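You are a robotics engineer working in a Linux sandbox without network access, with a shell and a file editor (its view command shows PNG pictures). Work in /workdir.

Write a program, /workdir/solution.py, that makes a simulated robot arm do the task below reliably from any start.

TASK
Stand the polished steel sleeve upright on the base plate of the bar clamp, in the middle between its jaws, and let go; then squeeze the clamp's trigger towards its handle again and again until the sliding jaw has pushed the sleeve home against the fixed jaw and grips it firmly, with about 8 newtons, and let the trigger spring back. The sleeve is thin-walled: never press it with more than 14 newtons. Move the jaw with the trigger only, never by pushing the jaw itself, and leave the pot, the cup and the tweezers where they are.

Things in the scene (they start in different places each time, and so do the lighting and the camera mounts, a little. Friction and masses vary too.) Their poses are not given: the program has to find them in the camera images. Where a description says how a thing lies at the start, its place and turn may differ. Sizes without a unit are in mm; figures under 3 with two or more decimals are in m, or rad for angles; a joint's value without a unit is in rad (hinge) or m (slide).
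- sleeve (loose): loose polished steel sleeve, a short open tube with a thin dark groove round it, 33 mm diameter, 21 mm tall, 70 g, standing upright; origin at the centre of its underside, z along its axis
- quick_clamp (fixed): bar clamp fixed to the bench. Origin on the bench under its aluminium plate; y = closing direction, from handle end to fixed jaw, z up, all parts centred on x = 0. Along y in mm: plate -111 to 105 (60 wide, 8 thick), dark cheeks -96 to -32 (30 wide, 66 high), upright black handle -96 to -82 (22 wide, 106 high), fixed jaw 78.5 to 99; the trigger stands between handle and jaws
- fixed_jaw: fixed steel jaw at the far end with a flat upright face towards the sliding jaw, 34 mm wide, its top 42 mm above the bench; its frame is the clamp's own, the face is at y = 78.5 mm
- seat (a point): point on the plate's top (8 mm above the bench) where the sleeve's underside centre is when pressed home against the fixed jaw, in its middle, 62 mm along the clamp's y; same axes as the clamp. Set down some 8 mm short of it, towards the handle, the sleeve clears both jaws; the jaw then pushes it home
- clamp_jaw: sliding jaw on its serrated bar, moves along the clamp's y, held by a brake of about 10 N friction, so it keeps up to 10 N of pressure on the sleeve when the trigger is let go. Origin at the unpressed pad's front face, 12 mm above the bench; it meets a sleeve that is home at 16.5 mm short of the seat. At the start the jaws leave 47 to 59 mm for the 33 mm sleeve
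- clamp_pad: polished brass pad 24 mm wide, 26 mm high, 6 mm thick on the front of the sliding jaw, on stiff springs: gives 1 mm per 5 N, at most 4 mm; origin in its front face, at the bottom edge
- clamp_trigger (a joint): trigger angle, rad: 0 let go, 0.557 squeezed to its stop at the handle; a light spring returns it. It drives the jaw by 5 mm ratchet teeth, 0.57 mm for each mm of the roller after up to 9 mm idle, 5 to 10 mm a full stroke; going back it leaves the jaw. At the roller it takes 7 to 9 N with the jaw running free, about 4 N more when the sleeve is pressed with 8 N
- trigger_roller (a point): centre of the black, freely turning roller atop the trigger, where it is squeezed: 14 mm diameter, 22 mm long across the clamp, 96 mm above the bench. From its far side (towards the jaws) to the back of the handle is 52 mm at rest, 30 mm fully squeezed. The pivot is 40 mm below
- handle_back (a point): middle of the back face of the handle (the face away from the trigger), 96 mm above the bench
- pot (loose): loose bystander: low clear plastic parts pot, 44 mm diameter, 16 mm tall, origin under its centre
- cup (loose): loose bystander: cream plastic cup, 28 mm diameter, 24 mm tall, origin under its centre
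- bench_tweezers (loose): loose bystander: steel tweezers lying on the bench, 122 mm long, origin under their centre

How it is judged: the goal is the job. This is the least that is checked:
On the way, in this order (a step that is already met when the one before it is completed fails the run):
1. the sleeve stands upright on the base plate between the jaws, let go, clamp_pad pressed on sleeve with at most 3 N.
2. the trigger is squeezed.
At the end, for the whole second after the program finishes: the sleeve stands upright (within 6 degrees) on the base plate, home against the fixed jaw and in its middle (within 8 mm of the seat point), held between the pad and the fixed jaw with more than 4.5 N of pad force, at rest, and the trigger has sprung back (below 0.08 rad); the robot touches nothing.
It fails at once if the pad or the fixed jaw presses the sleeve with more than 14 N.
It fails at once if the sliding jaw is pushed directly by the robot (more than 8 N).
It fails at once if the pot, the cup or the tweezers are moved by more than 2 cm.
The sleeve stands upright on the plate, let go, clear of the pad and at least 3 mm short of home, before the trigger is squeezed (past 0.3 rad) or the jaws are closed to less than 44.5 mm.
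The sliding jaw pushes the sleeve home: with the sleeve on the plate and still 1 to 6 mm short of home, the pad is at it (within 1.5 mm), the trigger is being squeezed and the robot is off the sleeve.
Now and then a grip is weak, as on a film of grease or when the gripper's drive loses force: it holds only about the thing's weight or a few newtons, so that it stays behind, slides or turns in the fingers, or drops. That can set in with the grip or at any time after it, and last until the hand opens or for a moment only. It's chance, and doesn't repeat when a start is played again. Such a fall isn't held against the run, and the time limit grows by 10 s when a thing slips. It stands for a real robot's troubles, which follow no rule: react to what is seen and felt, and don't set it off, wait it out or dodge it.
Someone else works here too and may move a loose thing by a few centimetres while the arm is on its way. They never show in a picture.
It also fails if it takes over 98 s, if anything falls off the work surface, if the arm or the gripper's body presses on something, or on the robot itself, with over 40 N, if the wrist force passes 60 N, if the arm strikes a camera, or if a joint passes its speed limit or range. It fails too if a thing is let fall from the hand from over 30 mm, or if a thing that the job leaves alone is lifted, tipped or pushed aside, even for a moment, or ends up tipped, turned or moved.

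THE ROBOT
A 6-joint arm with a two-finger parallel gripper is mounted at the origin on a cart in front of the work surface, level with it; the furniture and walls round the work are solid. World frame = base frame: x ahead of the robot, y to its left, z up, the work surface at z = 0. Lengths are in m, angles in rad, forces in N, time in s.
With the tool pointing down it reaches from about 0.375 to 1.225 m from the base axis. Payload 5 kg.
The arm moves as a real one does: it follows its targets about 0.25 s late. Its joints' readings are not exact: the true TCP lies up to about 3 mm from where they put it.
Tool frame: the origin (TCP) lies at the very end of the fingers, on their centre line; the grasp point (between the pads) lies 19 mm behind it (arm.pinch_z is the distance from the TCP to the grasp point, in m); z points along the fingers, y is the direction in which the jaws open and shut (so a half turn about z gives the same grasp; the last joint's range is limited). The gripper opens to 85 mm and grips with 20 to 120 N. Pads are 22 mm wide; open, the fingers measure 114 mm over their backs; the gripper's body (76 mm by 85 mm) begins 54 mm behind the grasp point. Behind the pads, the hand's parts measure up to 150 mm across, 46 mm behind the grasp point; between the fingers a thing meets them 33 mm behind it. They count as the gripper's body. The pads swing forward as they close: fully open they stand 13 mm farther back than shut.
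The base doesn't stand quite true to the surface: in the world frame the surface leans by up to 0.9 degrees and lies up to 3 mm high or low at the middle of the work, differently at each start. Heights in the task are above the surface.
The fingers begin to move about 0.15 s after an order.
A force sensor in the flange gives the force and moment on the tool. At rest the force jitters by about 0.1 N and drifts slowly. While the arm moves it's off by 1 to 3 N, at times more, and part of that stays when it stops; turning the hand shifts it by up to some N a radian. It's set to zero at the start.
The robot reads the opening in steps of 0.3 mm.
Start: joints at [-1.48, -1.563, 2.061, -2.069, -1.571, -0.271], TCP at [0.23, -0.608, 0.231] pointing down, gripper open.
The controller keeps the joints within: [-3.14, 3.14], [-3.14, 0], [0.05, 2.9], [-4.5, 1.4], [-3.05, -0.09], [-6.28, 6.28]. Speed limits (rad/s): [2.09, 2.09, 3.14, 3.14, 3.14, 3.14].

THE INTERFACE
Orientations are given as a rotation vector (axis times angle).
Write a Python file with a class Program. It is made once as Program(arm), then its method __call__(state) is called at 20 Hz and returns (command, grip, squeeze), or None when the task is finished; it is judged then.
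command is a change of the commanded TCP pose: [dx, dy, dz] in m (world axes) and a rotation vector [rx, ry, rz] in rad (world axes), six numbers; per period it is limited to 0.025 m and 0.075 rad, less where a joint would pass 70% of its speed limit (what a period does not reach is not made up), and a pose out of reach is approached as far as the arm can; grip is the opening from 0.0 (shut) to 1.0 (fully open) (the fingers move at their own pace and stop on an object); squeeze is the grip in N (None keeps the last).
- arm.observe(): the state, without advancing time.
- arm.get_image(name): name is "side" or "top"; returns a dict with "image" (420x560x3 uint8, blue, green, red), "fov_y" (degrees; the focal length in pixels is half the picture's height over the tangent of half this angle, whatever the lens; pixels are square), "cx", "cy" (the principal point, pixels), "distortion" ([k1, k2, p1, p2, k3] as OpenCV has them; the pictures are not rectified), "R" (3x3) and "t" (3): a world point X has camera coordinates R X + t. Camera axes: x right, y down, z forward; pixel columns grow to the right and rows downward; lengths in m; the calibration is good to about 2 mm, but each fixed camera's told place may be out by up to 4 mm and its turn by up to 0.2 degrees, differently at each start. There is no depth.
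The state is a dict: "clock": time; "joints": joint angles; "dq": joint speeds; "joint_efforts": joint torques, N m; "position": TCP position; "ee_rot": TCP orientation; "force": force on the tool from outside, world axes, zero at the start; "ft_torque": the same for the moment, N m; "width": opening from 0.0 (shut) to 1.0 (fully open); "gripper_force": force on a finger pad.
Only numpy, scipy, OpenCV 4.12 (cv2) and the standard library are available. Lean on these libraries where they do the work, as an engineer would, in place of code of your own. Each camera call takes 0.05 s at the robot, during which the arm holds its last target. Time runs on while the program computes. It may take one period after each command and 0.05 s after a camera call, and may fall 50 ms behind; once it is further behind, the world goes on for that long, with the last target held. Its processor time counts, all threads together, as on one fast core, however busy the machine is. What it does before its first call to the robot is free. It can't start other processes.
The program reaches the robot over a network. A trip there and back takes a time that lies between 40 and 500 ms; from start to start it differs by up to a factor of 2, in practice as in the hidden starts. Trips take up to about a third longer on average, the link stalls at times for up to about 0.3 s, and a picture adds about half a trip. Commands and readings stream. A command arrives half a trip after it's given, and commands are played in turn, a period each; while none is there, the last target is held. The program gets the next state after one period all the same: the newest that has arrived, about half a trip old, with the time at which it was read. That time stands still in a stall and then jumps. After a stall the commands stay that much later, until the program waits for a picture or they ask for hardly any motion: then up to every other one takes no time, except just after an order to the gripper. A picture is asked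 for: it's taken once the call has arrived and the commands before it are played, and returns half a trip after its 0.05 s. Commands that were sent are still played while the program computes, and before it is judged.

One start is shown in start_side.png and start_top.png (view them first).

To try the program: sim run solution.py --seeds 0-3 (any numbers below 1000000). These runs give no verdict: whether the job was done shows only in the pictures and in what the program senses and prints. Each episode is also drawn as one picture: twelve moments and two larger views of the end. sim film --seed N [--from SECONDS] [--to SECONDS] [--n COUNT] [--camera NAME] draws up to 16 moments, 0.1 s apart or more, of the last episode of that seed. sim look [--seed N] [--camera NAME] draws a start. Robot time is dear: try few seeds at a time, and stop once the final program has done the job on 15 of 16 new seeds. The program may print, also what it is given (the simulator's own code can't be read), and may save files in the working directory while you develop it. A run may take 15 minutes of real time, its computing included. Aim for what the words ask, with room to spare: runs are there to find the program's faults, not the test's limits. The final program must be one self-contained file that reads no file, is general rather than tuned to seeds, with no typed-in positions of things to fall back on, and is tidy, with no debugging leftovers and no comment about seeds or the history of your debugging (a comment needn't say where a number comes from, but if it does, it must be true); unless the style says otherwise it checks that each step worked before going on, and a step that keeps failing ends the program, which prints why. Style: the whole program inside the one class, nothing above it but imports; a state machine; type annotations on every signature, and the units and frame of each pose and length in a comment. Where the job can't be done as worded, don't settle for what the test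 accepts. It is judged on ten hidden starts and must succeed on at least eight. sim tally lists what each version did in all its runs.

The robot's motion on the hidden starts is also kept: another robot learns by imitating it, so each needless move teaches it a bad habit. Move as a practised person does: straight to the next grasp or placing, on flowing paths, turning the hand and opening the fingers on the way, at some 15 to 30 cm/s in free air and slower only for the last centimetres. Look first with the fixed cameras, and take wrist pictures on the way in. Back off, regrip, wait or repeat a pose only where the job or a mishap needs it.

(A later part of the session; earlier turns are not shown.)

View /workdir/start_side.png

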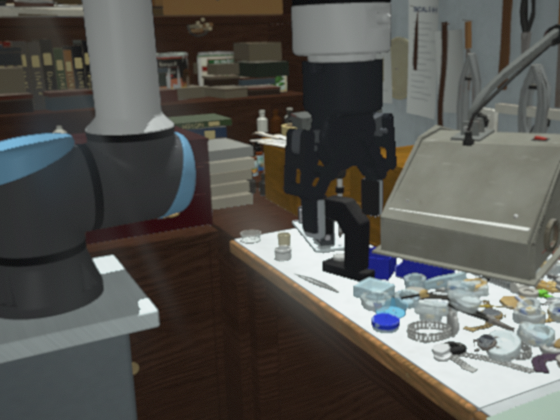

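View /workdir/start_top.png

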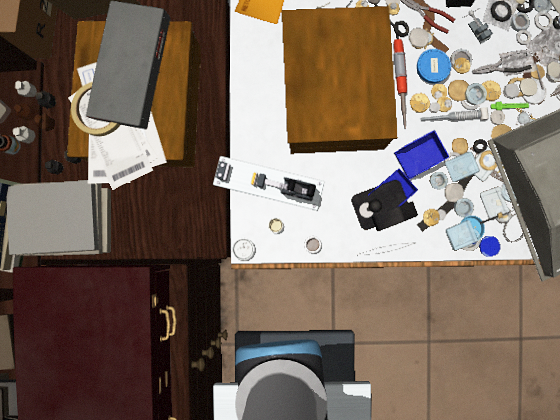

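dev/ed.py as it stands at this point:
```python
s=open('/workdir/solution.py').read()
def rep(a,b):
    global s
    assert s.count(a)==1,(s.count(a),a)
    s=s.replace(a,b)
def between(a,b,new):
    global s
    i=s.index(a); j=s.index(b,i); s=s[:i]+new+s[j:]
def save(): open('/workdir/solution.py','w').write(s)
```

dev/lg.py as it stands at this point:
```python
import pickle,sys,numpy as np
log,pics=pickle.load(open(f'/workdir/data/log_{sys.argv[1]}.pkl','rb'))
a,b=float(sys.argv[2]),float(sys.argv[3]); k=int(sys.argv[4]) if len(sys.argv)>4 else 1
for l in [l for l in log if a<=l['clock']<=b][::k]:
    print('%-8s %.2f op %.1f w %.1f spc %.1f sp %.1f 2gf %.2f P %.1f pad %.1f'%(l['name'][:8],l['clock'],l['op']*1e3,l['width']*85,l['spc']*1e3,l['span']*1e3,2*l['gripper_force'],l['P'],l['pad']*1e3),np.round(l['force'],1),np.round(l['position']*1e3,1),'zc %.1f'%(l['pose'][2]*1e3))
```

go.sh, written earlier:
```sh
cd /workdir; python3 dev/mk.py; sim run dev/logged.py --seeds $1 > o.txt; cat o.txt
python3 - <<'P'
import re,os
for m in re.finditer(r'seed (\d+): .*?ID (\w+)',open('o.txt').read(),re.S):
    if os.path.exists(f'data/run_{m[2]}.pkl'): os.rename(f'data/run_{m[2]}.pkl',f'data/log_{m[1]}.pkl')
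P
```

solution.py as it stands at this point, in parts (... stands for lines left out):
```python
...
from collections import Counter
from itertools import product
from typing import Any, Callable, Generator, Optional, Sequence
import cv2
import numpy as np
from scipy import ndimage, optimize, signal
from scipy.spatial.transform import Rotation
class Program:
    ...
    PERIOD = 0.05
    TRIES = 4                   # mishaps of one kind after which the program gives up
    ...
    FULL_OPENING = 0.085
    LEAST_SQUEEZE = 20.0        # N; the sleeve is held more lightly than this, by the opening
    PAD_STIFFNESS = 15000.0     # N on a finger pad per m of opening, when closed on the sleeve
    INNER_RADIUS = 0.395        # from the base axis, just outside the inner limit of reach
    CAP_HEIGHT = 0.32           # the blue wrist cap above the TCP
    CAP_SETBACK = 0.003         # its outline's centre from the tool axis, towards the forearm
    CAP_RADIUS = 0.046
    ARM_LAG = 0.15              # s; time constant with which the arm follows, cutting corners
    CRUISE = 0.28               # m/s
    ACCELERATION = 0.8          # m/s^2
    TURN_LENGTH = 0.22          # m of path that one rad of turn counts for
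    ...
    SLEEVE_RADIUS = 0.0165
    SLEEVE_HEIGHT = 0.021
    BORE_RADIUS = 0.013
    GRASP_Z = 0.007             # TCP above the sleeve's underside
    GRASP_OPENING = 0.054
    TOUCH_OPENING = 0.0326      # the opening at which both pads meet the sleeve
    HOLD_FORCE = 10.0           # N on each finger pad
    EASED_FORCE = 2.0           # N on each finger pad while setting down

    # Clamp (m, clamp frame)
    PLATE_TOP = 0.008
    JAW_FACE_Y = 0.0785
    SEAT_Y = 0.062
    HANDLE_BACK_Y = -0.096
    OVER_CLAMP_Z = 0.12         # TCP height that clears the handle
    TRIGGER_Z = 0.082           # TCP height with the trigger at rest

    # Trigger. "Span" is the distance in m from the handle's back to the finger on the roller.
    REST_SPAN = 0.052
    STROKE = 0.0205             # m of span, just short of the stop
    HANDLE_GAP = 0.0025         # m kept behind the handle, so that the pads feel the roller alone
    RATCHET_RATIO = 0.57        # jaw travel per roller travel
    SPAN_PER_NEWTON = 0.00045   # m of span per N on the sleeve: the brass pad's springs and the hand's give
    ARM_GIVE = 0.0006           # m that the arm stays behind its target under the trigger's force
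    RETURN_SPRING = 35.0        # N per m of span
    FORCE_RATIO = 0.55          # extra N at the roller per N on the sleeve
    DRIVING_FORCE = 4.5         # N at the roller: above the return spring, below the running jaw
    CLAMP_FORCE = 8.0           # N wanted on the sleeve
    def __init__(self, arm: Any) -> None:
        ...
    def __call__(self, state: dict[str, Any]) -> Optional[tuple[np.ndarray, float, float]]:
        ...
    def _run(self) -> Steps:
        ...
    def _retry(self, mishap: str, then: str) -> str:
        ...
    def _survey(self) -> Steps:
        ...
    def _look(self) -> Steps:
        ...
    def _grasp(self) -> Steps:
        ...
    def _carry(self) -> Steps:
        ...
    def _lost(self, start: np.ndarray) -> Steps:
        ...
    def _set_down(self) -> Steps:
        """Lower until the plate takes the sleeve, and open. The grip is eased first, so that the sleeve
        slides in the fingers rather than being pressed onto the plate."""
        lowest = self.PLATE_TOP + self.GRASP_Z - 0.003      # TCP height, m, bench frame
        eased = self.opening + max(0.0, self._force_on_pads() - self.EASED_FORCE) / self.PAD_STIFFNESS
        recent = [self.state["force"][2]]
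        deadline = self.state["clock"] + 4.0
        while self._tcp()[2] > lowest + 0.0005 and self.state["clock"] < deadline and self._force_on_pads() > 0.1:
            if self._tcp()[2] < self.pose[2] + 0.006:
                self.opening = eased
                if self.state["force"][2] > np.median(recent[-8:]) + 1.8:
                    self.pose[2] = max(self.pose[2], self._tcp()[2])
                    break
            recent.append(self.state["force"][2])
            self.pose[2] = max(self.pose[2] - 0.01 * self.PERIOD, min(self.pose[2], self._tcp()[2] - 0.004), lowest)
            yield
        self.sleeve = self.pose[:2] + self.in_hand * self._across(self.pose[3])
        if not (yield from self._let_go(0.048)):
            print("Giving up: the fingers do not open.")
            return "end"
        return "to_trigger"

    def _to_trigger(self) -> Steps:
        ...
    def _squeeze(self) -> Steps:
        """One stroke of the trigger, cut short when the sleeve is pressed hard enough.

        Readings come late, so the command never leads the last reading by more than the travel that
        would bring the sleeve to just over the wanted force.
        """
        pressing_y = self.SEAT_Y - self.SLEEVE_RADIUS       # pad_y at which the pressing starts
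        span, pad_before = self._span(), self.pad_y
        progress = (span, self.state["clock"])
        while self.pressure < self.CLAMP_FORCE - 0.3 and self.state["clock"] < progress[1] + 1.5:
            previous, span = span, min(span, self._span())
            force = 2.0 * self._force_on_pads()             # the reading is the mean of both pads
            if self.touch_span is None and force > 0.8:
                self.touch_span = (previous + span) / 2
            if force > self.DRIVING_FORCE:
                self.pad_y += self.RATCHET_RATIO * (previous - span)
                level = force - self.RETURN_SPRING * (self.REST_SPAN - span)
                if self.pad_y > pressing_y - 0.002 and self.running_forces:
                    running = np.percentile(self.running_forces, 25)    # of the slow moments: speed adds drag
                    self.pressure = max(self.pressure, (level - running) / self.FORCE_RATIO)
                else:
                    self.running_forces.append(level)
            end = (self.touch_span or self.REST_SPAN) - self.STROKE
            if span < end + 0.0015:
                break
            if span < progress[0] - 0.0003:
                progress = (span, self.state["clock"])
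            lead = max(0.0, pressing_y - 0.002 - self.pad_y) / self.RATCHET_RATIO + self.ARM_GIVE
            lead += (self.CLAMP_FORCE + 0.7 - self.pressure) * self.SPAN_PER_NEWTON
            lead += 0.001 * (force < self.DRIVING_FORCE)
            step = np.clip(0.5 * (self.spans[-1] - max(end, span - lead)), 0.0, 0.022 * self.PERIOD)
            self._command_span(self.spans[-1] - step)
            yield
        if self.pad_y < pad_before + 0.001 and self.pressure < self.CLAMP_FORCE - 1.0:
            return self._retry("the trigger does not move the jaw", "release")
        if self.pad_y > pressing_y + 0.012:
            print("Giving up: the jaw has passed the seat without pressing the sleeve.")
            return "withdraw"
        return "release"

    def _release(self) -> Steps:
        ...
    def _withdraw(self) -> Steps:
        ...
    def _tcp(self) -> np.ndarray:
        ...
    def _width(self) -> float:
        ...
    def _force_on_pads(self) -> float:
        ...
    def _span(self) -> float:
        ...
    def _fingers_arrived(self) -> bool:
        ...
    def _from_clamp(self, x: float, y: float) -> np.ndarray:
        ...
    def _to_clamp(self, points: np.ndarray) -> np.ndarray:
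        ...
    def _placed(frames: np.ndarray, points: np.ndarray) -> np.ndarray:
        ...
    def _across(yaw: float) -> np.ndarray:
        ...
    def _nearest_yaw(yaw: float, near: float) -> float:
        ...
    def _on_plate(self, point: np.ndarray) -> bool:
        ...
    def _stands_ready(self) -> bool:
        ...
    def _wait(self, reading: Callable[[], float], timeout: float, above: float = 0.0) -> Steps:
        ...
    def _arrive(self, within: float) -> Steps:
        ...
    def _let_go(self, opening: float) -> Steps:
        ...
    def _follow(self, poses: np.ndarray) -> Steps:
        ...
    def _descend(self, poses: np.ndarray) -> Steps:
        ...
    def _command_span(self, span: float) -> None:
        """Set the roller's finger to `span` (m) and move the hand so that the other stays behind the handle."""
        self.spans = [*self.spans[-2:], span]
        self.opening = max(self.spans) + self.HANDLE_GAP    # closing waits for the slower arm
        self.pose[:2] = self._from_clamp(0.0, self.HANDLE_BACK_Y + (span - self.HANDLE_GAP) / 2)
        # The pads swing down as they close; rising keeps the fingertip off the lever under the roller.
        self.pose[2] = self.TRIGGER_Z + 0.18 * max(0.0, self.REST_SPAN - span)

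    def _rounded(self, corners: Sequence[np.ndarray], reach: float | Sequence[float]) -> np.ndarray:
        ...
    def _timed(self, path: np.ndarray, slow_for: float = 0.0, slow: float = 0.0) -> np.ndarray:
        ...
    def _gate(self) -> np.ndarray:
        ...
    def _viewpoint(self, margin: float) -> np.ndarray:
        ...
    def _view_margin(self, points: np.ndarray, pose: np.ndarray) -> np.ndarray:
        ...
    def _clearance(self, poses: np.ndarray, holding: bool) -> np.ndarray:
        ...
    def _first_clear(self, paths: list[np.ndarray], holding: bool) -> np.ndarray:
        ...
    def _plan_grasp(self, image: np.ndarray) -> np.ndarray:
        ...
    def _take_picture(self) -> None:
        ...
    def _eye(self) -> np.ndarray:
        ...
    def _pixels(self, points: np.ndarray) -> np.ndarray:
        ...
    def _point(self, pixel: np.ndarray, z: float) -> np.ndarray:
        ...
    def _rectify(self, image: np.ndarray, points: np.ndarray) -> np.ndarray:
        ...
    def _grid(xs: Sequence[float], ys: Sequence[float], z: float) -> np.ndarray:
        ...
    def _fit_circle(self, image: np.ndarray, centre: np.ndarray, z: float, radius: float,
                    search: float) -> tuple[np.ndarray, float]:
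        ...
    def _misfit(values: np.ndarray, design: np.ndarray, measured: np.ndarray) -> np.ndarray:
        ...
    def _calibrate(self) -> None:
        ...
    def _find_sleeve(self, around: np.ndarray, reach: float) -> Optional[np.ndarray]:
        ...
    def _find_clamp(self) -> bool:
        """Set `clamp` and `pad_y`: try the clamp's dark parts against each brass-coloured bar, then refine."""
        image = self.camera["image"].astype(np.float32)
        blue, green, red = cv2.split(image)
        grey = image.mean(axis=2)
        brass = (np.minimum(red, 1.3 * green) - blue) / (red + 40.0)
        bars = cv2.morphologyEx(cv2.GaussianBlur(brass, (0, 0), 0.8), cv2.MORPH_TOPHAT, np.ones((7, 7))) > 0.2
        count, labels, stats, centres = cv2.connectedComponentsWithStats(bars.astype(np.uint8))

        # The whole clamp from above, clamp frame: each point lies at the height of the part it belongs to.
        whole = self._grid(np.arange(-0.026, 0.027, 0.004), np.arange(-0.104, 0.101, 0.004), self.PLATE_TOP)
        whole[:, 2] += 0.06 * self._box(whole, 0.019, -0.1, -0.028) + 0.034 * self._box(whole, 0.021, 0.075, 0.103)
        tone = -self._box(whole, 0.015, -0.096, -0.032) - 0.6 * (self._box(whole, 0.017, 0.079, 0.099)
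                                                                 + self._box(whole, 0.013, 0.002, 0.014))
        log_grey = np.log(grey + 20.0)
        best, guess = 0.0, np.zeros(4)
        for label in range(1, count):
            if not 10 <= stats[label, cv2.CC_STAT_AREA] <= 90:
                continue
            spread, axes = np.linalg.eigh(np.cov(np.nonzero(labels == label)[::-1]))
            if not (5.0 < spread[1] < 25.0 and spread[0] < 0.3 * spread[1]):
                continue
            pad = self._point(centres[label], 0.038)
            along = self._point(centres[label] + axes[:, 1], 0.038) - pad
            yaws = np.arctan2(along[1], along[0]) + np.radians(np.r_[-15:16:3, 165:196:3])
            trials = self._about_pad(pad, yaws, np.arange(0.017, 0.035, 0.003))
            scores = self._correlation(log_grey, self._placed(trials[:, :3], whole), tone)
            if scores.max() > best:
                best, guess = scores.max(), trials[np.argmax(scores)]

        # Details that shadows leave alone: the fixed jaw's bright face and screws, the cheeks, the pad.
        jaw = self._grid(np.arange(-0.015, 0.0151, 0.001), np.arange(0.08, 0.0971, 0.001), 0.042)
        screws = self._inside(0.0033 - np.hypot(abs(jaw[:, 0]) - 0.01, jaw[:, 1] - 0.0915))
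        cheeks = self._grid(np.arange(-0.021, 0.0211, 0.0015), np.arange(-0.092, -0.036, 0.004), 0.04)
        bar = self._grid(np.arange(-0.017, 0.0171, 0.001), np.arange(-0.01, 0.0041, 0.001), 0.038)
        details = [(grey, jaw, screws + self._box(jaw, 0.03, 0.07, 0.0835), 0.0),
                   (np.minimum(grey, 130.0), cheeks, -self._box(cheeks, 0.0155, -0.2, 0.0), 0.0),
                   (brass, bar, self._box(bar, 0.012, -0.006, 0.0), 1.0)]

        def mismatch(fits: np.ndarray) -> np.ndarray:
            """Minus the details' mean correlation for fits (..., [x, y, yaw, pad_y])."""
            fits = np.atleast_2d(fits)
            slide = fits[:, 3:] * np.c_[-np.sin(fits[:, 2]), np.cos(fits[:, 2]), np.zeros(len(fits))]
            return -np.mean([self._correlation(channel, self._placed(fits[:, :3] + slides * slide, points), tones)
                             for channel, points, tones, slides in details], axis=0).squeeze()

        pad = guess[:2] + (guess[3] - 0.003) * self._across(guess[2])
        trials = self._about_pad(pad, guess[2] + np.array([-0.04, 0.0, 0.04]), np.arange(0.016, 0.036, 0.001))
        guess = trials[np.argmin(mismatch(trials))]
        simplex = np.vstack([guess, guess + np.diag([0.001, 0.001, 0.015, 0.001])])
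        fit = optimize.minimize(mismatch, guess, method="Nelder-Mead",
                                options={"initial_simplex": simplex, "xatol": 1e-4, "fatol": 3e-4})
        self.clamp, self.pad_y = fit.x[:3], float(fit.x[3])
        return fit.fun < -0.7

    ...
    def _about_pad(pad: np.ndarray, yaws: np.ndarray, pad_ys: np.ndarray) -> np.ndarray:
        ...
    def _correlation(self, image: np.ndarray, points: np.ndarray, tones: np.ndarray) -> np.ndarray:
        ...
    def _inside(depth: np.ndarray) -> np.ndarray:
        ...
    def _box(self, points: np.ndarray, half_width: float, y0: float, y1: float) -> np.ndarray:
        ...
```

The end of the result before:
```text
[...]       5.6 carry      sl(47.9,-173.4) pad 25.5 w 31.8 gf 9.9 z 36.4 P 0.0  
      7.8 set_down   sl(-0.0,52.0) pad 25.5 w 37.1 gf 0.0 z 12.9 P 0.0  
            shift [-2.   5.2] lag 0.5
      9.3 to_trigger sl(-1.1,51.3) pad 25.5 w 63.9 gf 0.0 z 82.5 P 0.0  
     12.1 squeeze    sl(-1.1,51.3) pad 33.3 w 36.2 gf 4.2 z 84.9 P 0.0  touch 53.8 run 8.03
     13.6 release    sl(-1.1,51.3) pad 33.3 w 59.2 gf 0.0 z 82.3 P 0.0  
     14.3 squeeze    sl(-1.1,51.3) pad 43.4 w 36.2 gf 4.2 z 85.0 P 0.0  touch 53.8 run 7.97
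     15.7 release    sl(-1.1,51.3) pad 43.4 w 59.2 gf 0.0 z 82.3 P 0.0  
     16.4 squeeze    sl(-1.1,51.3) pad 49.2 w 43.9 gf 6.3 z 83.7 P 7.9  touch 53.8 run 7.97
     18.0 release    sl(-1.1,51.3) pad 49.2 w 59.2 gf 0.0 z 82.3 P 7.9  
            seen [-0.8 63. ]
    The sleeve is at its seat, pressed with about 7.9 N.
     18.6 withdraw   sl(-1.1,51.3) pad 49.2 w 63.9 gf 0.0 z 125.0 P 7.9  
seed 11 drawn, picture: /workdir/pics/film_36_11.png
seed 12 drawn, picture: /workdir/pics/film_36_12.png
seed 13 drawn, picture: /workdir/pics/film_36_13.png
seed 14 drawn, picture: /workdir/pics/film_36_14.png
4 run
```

```bash
cd /workdir/dev; python3 - <<'E'
from ed import *
rep("jaw[:, 1] - 0.0915","jaw[:, 1] - 0.0907")
rep("self._box(jaw, 0.03, 0.07, 0.0835)","self._box(jaw, 0.03, 0.07, 0.0827)")
rep("np.arange(0.08, 0.0971, 0.001)","np.arange(0.0792, 0.0963, 0.001)")
between("        self.spans = [*self.spans[-2:], span]","        # The pads swing",'''        behind = 0.006 if self.touch_span is None else self.HANDLE_GAP + self.REST_SPAN - self.touch_span
        self.spans = [*self.spans[-2:], span]
        self.opening = max(self.spans) + behind             # closing waits for the slower arm
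        self.pose[:2] = self._from_clamp(0.0, self.HANDLE_BACK_Y + (span - behind) / 2)
''')
rep("self.touch_span = (previous + span) / 2","self.touch_span = float(np.clip(span + 0.0005, self.REST_SPAN - 0.004, self.REST_SPAN + 0.004))")
rep("HANDLE_GAP = 0.0025","HANDLE_GAP = 0.003 ")
save()
E
python3 lg.py 13 2.4 3.7 2|cut -c1-14,62-; python3 lg.py 13 7.9 10.2 2; cat > fz.py <<'E'
import pickle,sys,numpy as np
for s in sys.argv[1:]:
    log,pics=pickle.load(open(f'/workdir/data/log_{s}.pkl','rb'))
    f=lambda n:[l for l in log if l['name']==n]
    g=f('grasp')+f('carry'); sd=f('set_down')
    print(s,'grip max %.1f'%max(l['gripper_force'] for l in g+sd),'grasp Fz %.1f'%max(l['force'][2] for l in g),'setdown Fz %.1f'%max(l['force'][2] for l in sd),'min gf %.1f'%min(l['gripper_force'] for l in sd[:-1]),'trigger peak %.1f'%max(2*l['gripper_force'] for l in f('squeeze')+f('release')))
E
python3 fz.py 11 12 13 14
```

View /workdir/pics/film_36_12.png

```text
look     2.44  pad 30.6 [ 0.2  0.5 -0.1] [ 354.3 -200.9  156.3] zc 138.7
look     2.54  pad 30.6 [0.2 1.5 0.4] [ 362.1 -175.1  151.5] zc 135.8
look     2.64  pad 30.6 [0.6 1.  0. ] [ 369.8 -149.2  146.9] zc 133.6
look     2.74 pad 30.6 [1.8 1.9 0.4] [ 377.6 -123.1  142.8] zc 132.1
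look     2.84 pad 30.6 [1.  1.7 0.5] [385.2 -97.1 139.4] zc 131.4
look     2.94 pad 30.6 [1.8 2.1 0.3] [391.9 -73.2 136.5] zc 131.3
look     3.04 pad 30.6 [0.7 2.2 0.1] [397.  -53.6 134.3] zc 131.3
look     3.14 pad 30.6 [-0.1  2.   1. ] [400.4 -40.  133. ] zc 131.3
look     3.24 ad 30.6 [1.4 1.9 0.4] [402.2 -32.  132.1] zc 131.3
look     3.34 ad 30.6 [1.  1.4 0.2] [403.1 -27.8 131.7] zc 131.3
grasp    3.64 d 30.6 [1.1 0.9 0.1] [403.9 -24.3 131.3] zc 129.3
carry    7.90 op 31.6 w 31.8 spc 0.0 sp 158.8 2gf 17.10 P 0.0 pad 30.6 [ 1.6  2.4 -0.2] [515.9 112.1  64.4] zc 32.6
carry    8.00 op 31.6 w 31.8 spc 0.0 sp 162.8 2gf 17.11 P 0.0 pad 30.6 [1.8 1.5 0.4] [531.2 111.2  62.7] zc 26.6
carry    8.10 op 31.6 w 31.8 spc 0.0 sp 164.8 2gf 17.11 P 0.0 pad 30.6 [1.  1.4 0.6] [542.5 109.5  57.6] zc 21.0
set_down 8.20 op 31.6 w 31.8 spc 0.0 sp 165.8 2gf 17.10 P 0.0 pad 30.6 [ 1.5  1.5 -0.5] [549.  108.4  49.9] zc 20.0
set_down 8.30 op 31.6 w 31.8 spc 0.0 sp 166.2 2gf 17.10 P 0.0 pad 30.6 [ 1.6  2.9 -0.7] [552.5 107.7  42.3] zc 20.0
set_down 8.40 op 31.6 w 31.8 spc 0.0 sp 166.4 2gf 17.10 P 0.0 pad 30.6 [ 1.3  2.3 -0.4] [554.1 107.4  35.3] zc 20.0
set_down 8.50 op 31.6 w 31.8 spc 0.0 sp 166.5 2gf 17.10 P 0.0 pad 30.6 [ 1.1  2.3 -0.6] [555.  107.2  29.2] zc 20.0
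set_down 8.60 op 32.1 w 31.8 spc 0.0 sp 166.6 2gf 17.10 P 0.0 pad 30.6 [ 1.5  2.2 -0.5] [555.3 107.1  24.8] zc 20.0
set_down 8.70 op 32.1 w 31.8 spc 0.0 sp 166.5 2gf 17.10 P 0.0 pad 30.6 [ 1.5  1.4 -0.3] [555.4 107.1  22.3] zc 19.0
set_down 8.80 op 32.1 w 31.8 spc 0.0 sp 166.6 2gf 17.10 P 0.0 pad 30.6 [ 1.1  1.7 -0.3] [555.6 107.1  21.1] zc 18.0
set_down 8.90 op 32.1 w 31.8 spc 0.0 sp 166.6 2gf 13.54 P 0.0 pad 30.6 [1.1 1.6 0.1] [555.6 107.1  20.5] zc 17.0
set_down 9.00 op 32.1 w 32.1 spc 0.0 sp 166.7 2gf 9.35 P 0.0 pad 30.6 [1.4 1.9 0.1] [555.6 107.1  19.8] zc 16.0
set_down 9.10 op 32.1 w 32.1 spc 0.0 sp 166.8 2gf 9.35 P 0.0 pad 30.6 [ 1.3  1.8 -0.2] [555.6 107.1  19. ] zc 15.0
set_down 9.20 op 32.1 w 32.1 spc 0.0 sp 166.7 2gf 9.35 P 0.0 pad 30.6 [ 1.2  1.9 -0.5] [555.7 107.   18.2] zc 14.2
set_down 9.30 op 32.1 w 32.1 spc 0.0 sp 166.8 2gf 9.35 P 0.0 pad 30.6 [ 1.3  1.6 -0.6] [555.7 107.1  17.2] zc 13.2
set_down 9.40 op 32.1 w 32.1 spc 0.0 sp 166.8 2gf 9.35 P 0.0 pad 30.6 [ 1.1  2.  -0.5] [555.7 107.1  16.3] zc 12.3
set_down 9.50 op 32.1 w 32.1 spc 0.0 sp 166.8 2gf 9.35 P 0.0 pad 30.6 [ 1.4  1.6 -0.5] [555.7 107.1  15.3] zc 12.0
set_down 9.60 op 32.1 w 32.1 spc 0.0 sp 166.8 2gf 9.35 P 0.0 pad 30.6 [ 1.5  1.8 -0. ] [555.7 107.   14.4] zc 12.0
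set_down 9.70 op 48.0 w 32.1 spc 0.0 sp 166.8 2gf 9.92 P 0.0 pad 30.6 [0.7 1.9 5.3] [555.7 107.1  13.5] zc 13.5
set_down 9.80 op 48.0 w 32.1 spc 0.0 sp 166.9 2gf 10.77 P 0.0 pad 30.6 [-0.9  2.  13.1] [556.2 107.   13.2] zc 13.5
set_down 9.90 op 48.0 w 32.1 spc 0.0 sp 166.9 2gf 10.91 P 0.0 pad 30.6 [-0.5  2.3 12.4] [556.3 107.   12.9] zc 13.5
set_down 10.00 op 48.0 w 32.7 spc 0.0 sp 167.2 2gf 1.42 P 0.0 pad 30.6 [2.2 1.8 2.9] [556.2 107.   13. ] zc 13.5
to_trigg 10.10 op 48.0 w 46.5 spc 0.0 sp 174.0 2gf 0.00 P 0.0 pad 30.6 [1.5 2.  0.7] [555.8 107.1  13.1] zc 17.4
to_trigg 10.20 op 48.0 w 48.0 spc 0.0 sp 174.7 2gf 0.00 P 0.0 pad 30.6 [1.5 2.  0.2] [555.7 107.1  13.2] zc 29.1
11 grip max 9.3 grasp Fz 3.1 setdown Fz 12.4 min gf 4.3 trigger peak 13.6
12 grip max 9.9 grasp Fz 4.1 setdown Fz 8.7 min gf 3.2 trigger peak 13.0
13 grip max 8.6 grasp Fz 4.1 setdown Fz 13.1 min gf 4.7 trigger peak 13.2
14 grip max 9.9 grasp Fz 2.9 setdown Fz 8.3 min gf 3.3 trigger peak 12.8
```

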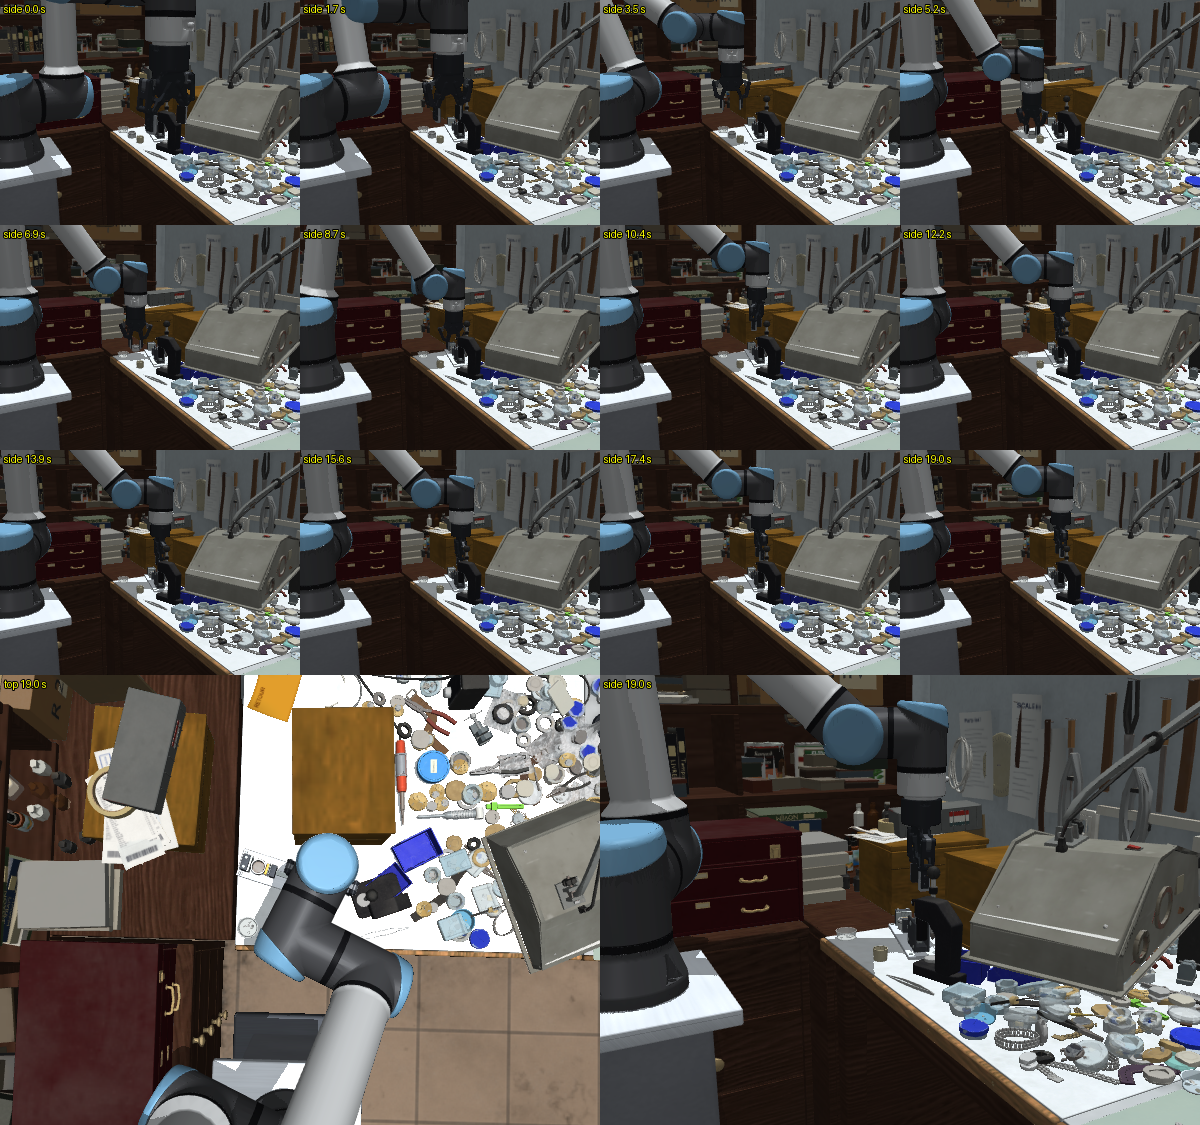

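```bash
cd /workdir/dev; python3 - <<'E'
from ed import *
rep("""        eased = self.opening + max(0.0, self._force_on_pads() - self.EASED_FORCE) / self.PAD_STIFFNESS
""","""        eased = np.interp(self.EASED_FORCE, [0.0, self._force_on_pads()], [self.TOUCH_OPENING, self.opening])
""")
rep("EASED_FORCE = 2.0","EASED_FORCE = 2.5")
save()
E
sed -i 's/cat o.txt/grep -v -e release -e "ID " -e drawn -e printed o.txt/' go.sh; bash go.sh 2-9; python3 fz.py 2 3 4 5 6 7 8 9
```

```text
seed 2: ran (22.62 s, 0.38 s of it while the program computed)
  peaks (forces smoothed over 0.04 s; joint_speed as a share of its limit): {'wrist_N': 13.74, 'joint_speed': 0.42}; upsets: ['sleeve was moved 19 mm at 3.2 s']
      0.0 survey     sl(-88.0,-71.1) pad 21.9 w 85.1 gf 0.0 z 231.3 P 0.0  
            shift [2.  0.6] lag 0.9
      0.1 look       sl(-69.4,-74.8) pad 21.9 w 53.9 gf 0.0 z 134.6 P 0.0  
            shift [3.1 1.5] lag 0.1
      3.8 grasp      sl(-69.4,-74.8) pad 21.9 w 31.8 gf 9.6 z 7.1 P 0.0 inhand 1.0 
      6.6 carry      sl(-69.4,-74.8) pad 21.9 w 31.8 gf 9.5 z 38.6 P 0.0  
      9.0 set_down   sl(-0.0,50.2) pad 21.9 w 39.5 gf 0.0 z 14.7 P 0.0  
            shift [3.6 1.8] lag 0.5
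     10.3 to_trigger sl(0.0,50.6) pad 21.9 w 63.9 gf 0.0 z 82.5 P 0.0  
     13.2 squeeze    sl(0.0,50.6) pad 31.9 w 35.1 gf 4.3 z 85.8 P 0.0  touch 50.4 run 8.68
     15.5 squeeze    sl(0.0,50.6) pad 41.6 w 35.1 gf 4.4 z 85.7 P 0.0  touch 50.4 run 8.76
     17.6 squeeze    sl(0.0,50.6) pad 47.2 w 42.4 gf 6.8 z 84.5 P 8.1  touch 50.4 run 8.77
            seen [-0.1 61.8]
    The sleeve is at its seat, pressed with about 8.1 N.
     19.9 withdraw   sl(0.0,50.6) pad 47.2 w 63.9 gf 0.0 z 125.3 P 8.1  
seed 3: ran (20.37 s, 0.24 s of it while the program computed)
  peaks (forces smoothed over 0.04 s; joint_speed as a share of its limit): {'wrist_N': 12.73, 'joint_speed': 0.43}; upsets: ['sleeve was moved 25 mm at 2.4 s']
      0.0 survey     sl(-81.0,-55.7) pad 27.7 w 85.1 gf 0.0 z 231.3 P 0.0  
            shift [-0.4 -2.5] lag 1.5
      0.1 look       sl(-99.1,-38.3) pad 27.7 w 53.9 gf 0.0 z 135.6 P 0.0  
            shift [ 0.  -1.9] lag 0.3
      3.2 grasp      sl(-99.1,-38.3) pad 27.7 w 31.8 gf 9.4 z 7.1 P 0.0 inhand -0.1 
      6.0 carry      sl(-99.1,-38.3) pad 27.7 w 31.8 gf 9.3 z 37.0 P 0.0  
      8.1 set_down   sl(-0.0,53.1) pad 27.7 w 35.9 gf 0.0 z 15.7 P 0.0  
            shift [ 1.  -1.4] lag 0.5
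      9.3 to_trigger sl(-0.4,51.9) pad 27.7 w 63.9 gf 0.0 z 82.5 P 0.0  
     12.1 squeeze    sl(-0.4,51.9) pad 37.2 w 35.1 gf 4.2 z 85.3 P 0.0  touch 53.0 run 7.90
     14.3 squeeze    sl(-0.4,51.9) pad 47.2 w 35.1 gf 5.8 z 85.3 P 6.0  touch 53.0 run 7.86
     16.6 squeeze    sl(-0.4,51.9) pad 47.8 w 51.6 gf 6.2 z 82.4 P 7.7  touch 53.0 run 7.86
            seen [-0.7 62.1]
    The sleeve is at its seat, pressed with about 7.7 N.
     17.9 withdraw   sl(-0.4,51.9) pad 47.8 w 63.9 gf 0.0 z 125.1 P 7.7  
seed 4: ran (22.36 s, 0.22 s of it while the program computed)
  peaks (forces smoothed over 0.04 s; joint_speed as a share of its limit): {'wrist_N': 32.26, 'joint_speed': 0.43}
      0.0 survey     sl(-74.7,-22.2) pad 29.5 w 85.1 gf 0.0 z 231.3 P 0.0  
            shift [-4.2  2.4] lag 1.0
      0.1 look       sl(-74.7,-22.2) pad 29.5 w 53.9 gf 0.0 z 135.1 P 0.0  
            shift [-3.9  2.2] lag 0.2
      3.3 grasp      sl(-74.7,-22.2) pad 29.5 w 31.8 gf 10.0 z 7.1 P 0.0 inhand -0.3 
      6.2 carry      sl(-74.7,-22.2) pad 29.5 w 31.8 gf 9.9 z 38.8 P 0.0  
      8.2 set_down   sl(-0.0,54.0) pad 29.5 w 39.5 gf 0.0 z 13.1 P 0.0  
            shift [-3.4  2.3] lag 0.5
      9.8 to_trigger sl(-0.1,53.5) pad 29.5 w 63.9 gf 0.0 z 82.5 P 0.0  
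     12.6 squeeze    sl(-0.1,53.5) pad 39.8 w 34.8 gf 16.0 z 86.3 P 0.0  touch 48.0 run 31.00
     17.3 squeeze    sl(-0.1,53.5) pad 48.8 w 38.6 gf 7.1 z 85.6 P 7.7  touch 48.0 run 30.91
            seen [-0.1 62.1]
    The sleeve is at its seat, pressed with about 7.7 N.
     19.8 withdraw   sl(-0.1,53.5) pad 48.8 w 63.9 gf 0.0 z 125.7 P 7.7  
seed 5: ran (21.61 s, 0.21 s of it while the program computed)
  peaks (forces smoothed over 0.04 s; joint_speed as a share of its limit): {'wrist_N': 12.91, 'joint_speed': 0.42}
      0.0 survey     sl(-84.1,-184.0) pad 19.7 w 85.1 gf 0.0 z 231.4 P 0.0  
            shift [-1.9 -0.1] lag 0.7
      0.1 look       sl(-84.2,-184.1) pad 19.7 w 53.9 gf 0.0 z 148.2 P 0.0  
            shift [-1.   1.1] lag 0.1
      3.1 grasp      sl(-84.2,-184.1) pad 19.7 w 32.1 gf 7.7 z 7.0 P 0.0 inhand 1.3 
      5.5 carry      sl(-84.2,-184.1) pad 19.7 w 32.1 gf 7.7 z 39.9 P 0.0  
      7.7 set_down   sl(-0.0,49.1) pad 19.7 w 37.1 gf 0.0 z 15.5 P 0.0  
            shift [-0.3  1. ] lag 0.3
      9.0 to_trigger sl(0.2,48.4) pad 19.7 w 63.9 gf 0.0 z 82.3 P 0.0  
     11.9 squeeze    sl(0.2,48.4) pad 27.5 w 35.1 gf 4.2 z 85.6 P 0.0  touch 51.8 run 7.92
     14.3 squeeze    sl(0.2,48.4) pad 37.6 w 35.1 gf 4.2 z 85.5 P 0.0  touch 51.8 run 7.89
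     16.5 squeeze    sl(0.2,48.4) pad 47.7 w 35.1 gf 6.2 z 85.6 P 7.5  touch 51.8 run 7.88
            seen None
    Stopped: the sleeve is not seen at its seat.
     19.0 withdraw   sl(0.2,48.4) pad 47.7 w 63.9 gf 0.0 z 125.2 P 7.5  
seed 6: ran (19.57 s, 0.19 s of it while the program computed)
  peaks (forces smoothed over 0.04 s; joint_speed as a share of its limit): {'wrist_N': 13.25, 'joint_speed': 0.42}
      0.0 survey     sl(-108.6,0.4) pad 26.9 w 85.1 gf 0.0 z 231.3 P 0.0  
            shift [-0.6 -1.2] lag 0.8
      0.2 look       sl(-108.6,0.4) pad 26.9 w 53.9 gf 0.0 z 131.9 P 0.0  
            shift [-0.3  1.8] lag 0.2
      3.6 grasp      sl(-108.6,0.4) pad 26.9 w 32.1 gf 8.8 z 7.1 P 0.0 inhand 3.0 
      6.0 carry      sl(-108.6,0.4) pad 26.9 w 32.1 gf 8.6 z 36.6 P 0.0  
      7.4 set_down   sl(-0.0,52.7) pad 26.9 w 37.1 gf 0.0 z 13.0 P 0.0  
            shift [1.  0.2] lag 0.3
      9.0 to_trigger sl(1.9,53.0) pad 26.9 w 63.9 gf 0.0 z 82.3 P 0.0  
     11.9 squeeze    sl(1.9,53.0) pad 37.5 w 35.1 gf 4.2 z 85.5 P 0.0  touch 51.8 run 7.92
     14.2 squeeze    sl(1.9,53.0) pad 47.6 w 35.1 gf 6.5 z 85.5 P 8.1  touch 51.8 run 7.91
            seen None
    Stopped: the sleeve is not seen at its seat.
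     16.8 withdraw   sl(1.9,53.0) pad 47.6 w 63.9 gf 0.0 z 125.6 P 8.1  
seed 7: stopped at 6.92 s: the arm or the gripper's body pressed on something with over 40 N (gripper body on corner_stuff_c1) (6.92 s, 0.19 s of it while the program computed)
  peaks (forces smoothed over 0.04 s; joint_speed as a share of its limit): {'wrist_N': 69.4, 'joint_speed': 0.33}
      0.0 survey     sl(67.3,-141.7) pad 28.3 w 85.1 gf 0.0 z 231.4 P 0.0  
            shift [-1.1  0.2] lag 1.1
      0.1 look       sl(67.3,-141.7) pad 28.3 w 53.9 gf 0.0 z 131.4 P 0.0  
            shift [0.8 1.1] lag 0.3
      3.4 grasp      sl(67.3,-141.7) pad 28.3 w 32.1 gf 7.7 z 7.1 P 0.0 inhand 1.0 
seed 8: ran (23.71 s, 0.21 s of it while the program computed)
  peaks (forces smoothed over 0.04 s; joint_speed as a share of its limit): {'wrist_N': 11.98, 'joint_speed': 0.42}; upsets: ['sleeve was moved 16 mm at 3.3 s']
      0.0 survey     sl(-84.6,-80.2) pad 20.1 w 85.1 gf 0.0 z 231.3 P 0.0  
            shift [-1.6 -0.8] lag 0.6
      0.2 look       sl(-78.6,-65.6) pad 20.1 w 53.9 gf 0.0 z 133.9 P 0.0  
            shift [-0.7 -0.1] lag 0.1
      3.8 grasp      sl(-78.6,-65.6) pad 20.1 w 31.8 gf 9.6 z 7.0 P 0.0 inhand 1.1 
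      6.7 carry      sl(-78.6,-65.6) pad 20.1 w 31.8 gf 9.5 z 41.0 P 0.0  
      8.8 set_down   sl(-0.0,49.3) pad 20.1 w 37.1 gf 0.0 z 12.9 P 0.0  
            shift [ 0.3 -0.3] lag 0.3
     10.4 to_trigger sl(-0.5,50.0) pad 20.1 w 63.9 gf 0.0 z 82.3 P 0.0  
     13.3 squeeze    sl(-0.5,50.0) pad 27.9 w 35.1 gf 4.2 z 85.5 P 0.0  touch 51.8 run 7.89
     15.7 squeeze    sl(-0.5,50.0) pad 37.5 w 35.1 gf 4.0 z 85.4 P 0.0  touch 51.8 run 6.64
     18.0 squeeze    sl(-0.5,50.0) pad 46.9 w 35.6 gf 5.8 z 85.5 P 7.8  touch 51.8 run 7.50
            seen [-0.5 62. ]
    The sleeve is at its seat, pressed with about 7.8 N.
     21.0 withdraw   sl(-0.5,50.0) pad 46.9 w 63.9 gf 0.0 z 125.1 P 7.8  
seed 9: ran (21.97 s, 0.21 s of it while the program computed)
  peaks (forces smoothed over 0.04 s; joint_speed as a share of its limit): {'wrist_N': 13.31, 'joint_speed': 0.42}; upsets: ['sleeve was moved 22 mm at 3.2 s']
      0.0 survey     sl(-81.1,22.8) pad 19.6 w 85.1 gf 0.0 z 231.4 P 0.0  
            shift [4.4 2.3] lag 0.6
      0.1 look       sl(-99.8,11.4) pad 19.6 w 53.9 gf 0.0 z 130.9 P 0.0  
            shift [5.4 2.9] lag 0.1
      3.7 grasp      sl(-99.8,11.4) pad 19.6 w 31.8 gf 9.5 z 7.1 P 0.0 inhand 0.6 
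      6.5 carry      sl(-99.8,11.4) pad 19.6 w 31.8 gf 9.4 z 36.5 P 0.0  
      7.8 set_down   sl(-0.0,49.0) pad 19.6 w 37.1 gf 0.0 z 12.8 P 0.0  
            shift [5.7 2.5] lag 0.3
      9.3 to_trigger sl(-0.3,48.6) pad 19.6 w 63.9 gf 0.0 z 82.3 P 0.0  
     12.3 squeeze    sl(-0.3,48.6) pad 27.8 w 35.1 gf 4.2 z 85.5 P 0.0  touch 51.8 run 7.93
     14.6 squeeze    sl(-0.3,48.6) pad 37.9 w 35.1 gf 4.2 z 85.4 P 0.0  touch 51.8 run 7.91
     16.8 squeeze    sl(-0.3,48.6) pad 47.7 w 35.4 gf 6.5 z 85.4 P 7.9  touch 51.8 run 7.88
            seen [-0.3 61.8]
    The sleeve is at its seat, pressed with about 7.9 N.
     19.4 withdraw   sl(-0.3,48.6) pad 47.7 w 63.9 gf 0.0 z 125.2 P 7.9  
8 run
2 grip max 9.6 grasp Fz 3.3 setdown Fz 2.3 min gf 1.0 trigger peak 13.7
3 grip max 9.5 grasp Fz 3.6 setdown Fz 5.5 min gf 2.4 trigger peak 12.9
4 grip max 10.0 grasp Fz 3.6 setdown Fz 6.0 min gf 1.9 trigger peak 31.9
5 grip max 7.8 grasp Fz 3.3 setdown Fz 8.4 min gf 3.1 trigger peak 12.9
6 grip max 8.8 grasp Fz 6.2 setdown Fz 10.9 min gf 3.7 trigger peak 13.2
Traceback (most recent call last):
  File "/workdir/dev/fz.py", line 6, in <module>
    print(s,'grip max %.1f'%max(l['gripper_force'] for l in g+sd),'grasp Fz %.1f'%max(l['force'][2] for l in g),'setdown Fz %.1f'%max(l['force'][2] for l in sd),'min gf %.1f'%min(l['gripper_force'] for l in sd[:-1]),'trigger peak %.1f'%max(2*l['gripper_force'] for l in f('squeeze')+f('release')))
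                                                                                                                                  ~~~^^^^^^^^^^^^^^^^^^^^^^^^^^^
ValueError: max() iterable argument is empty
```

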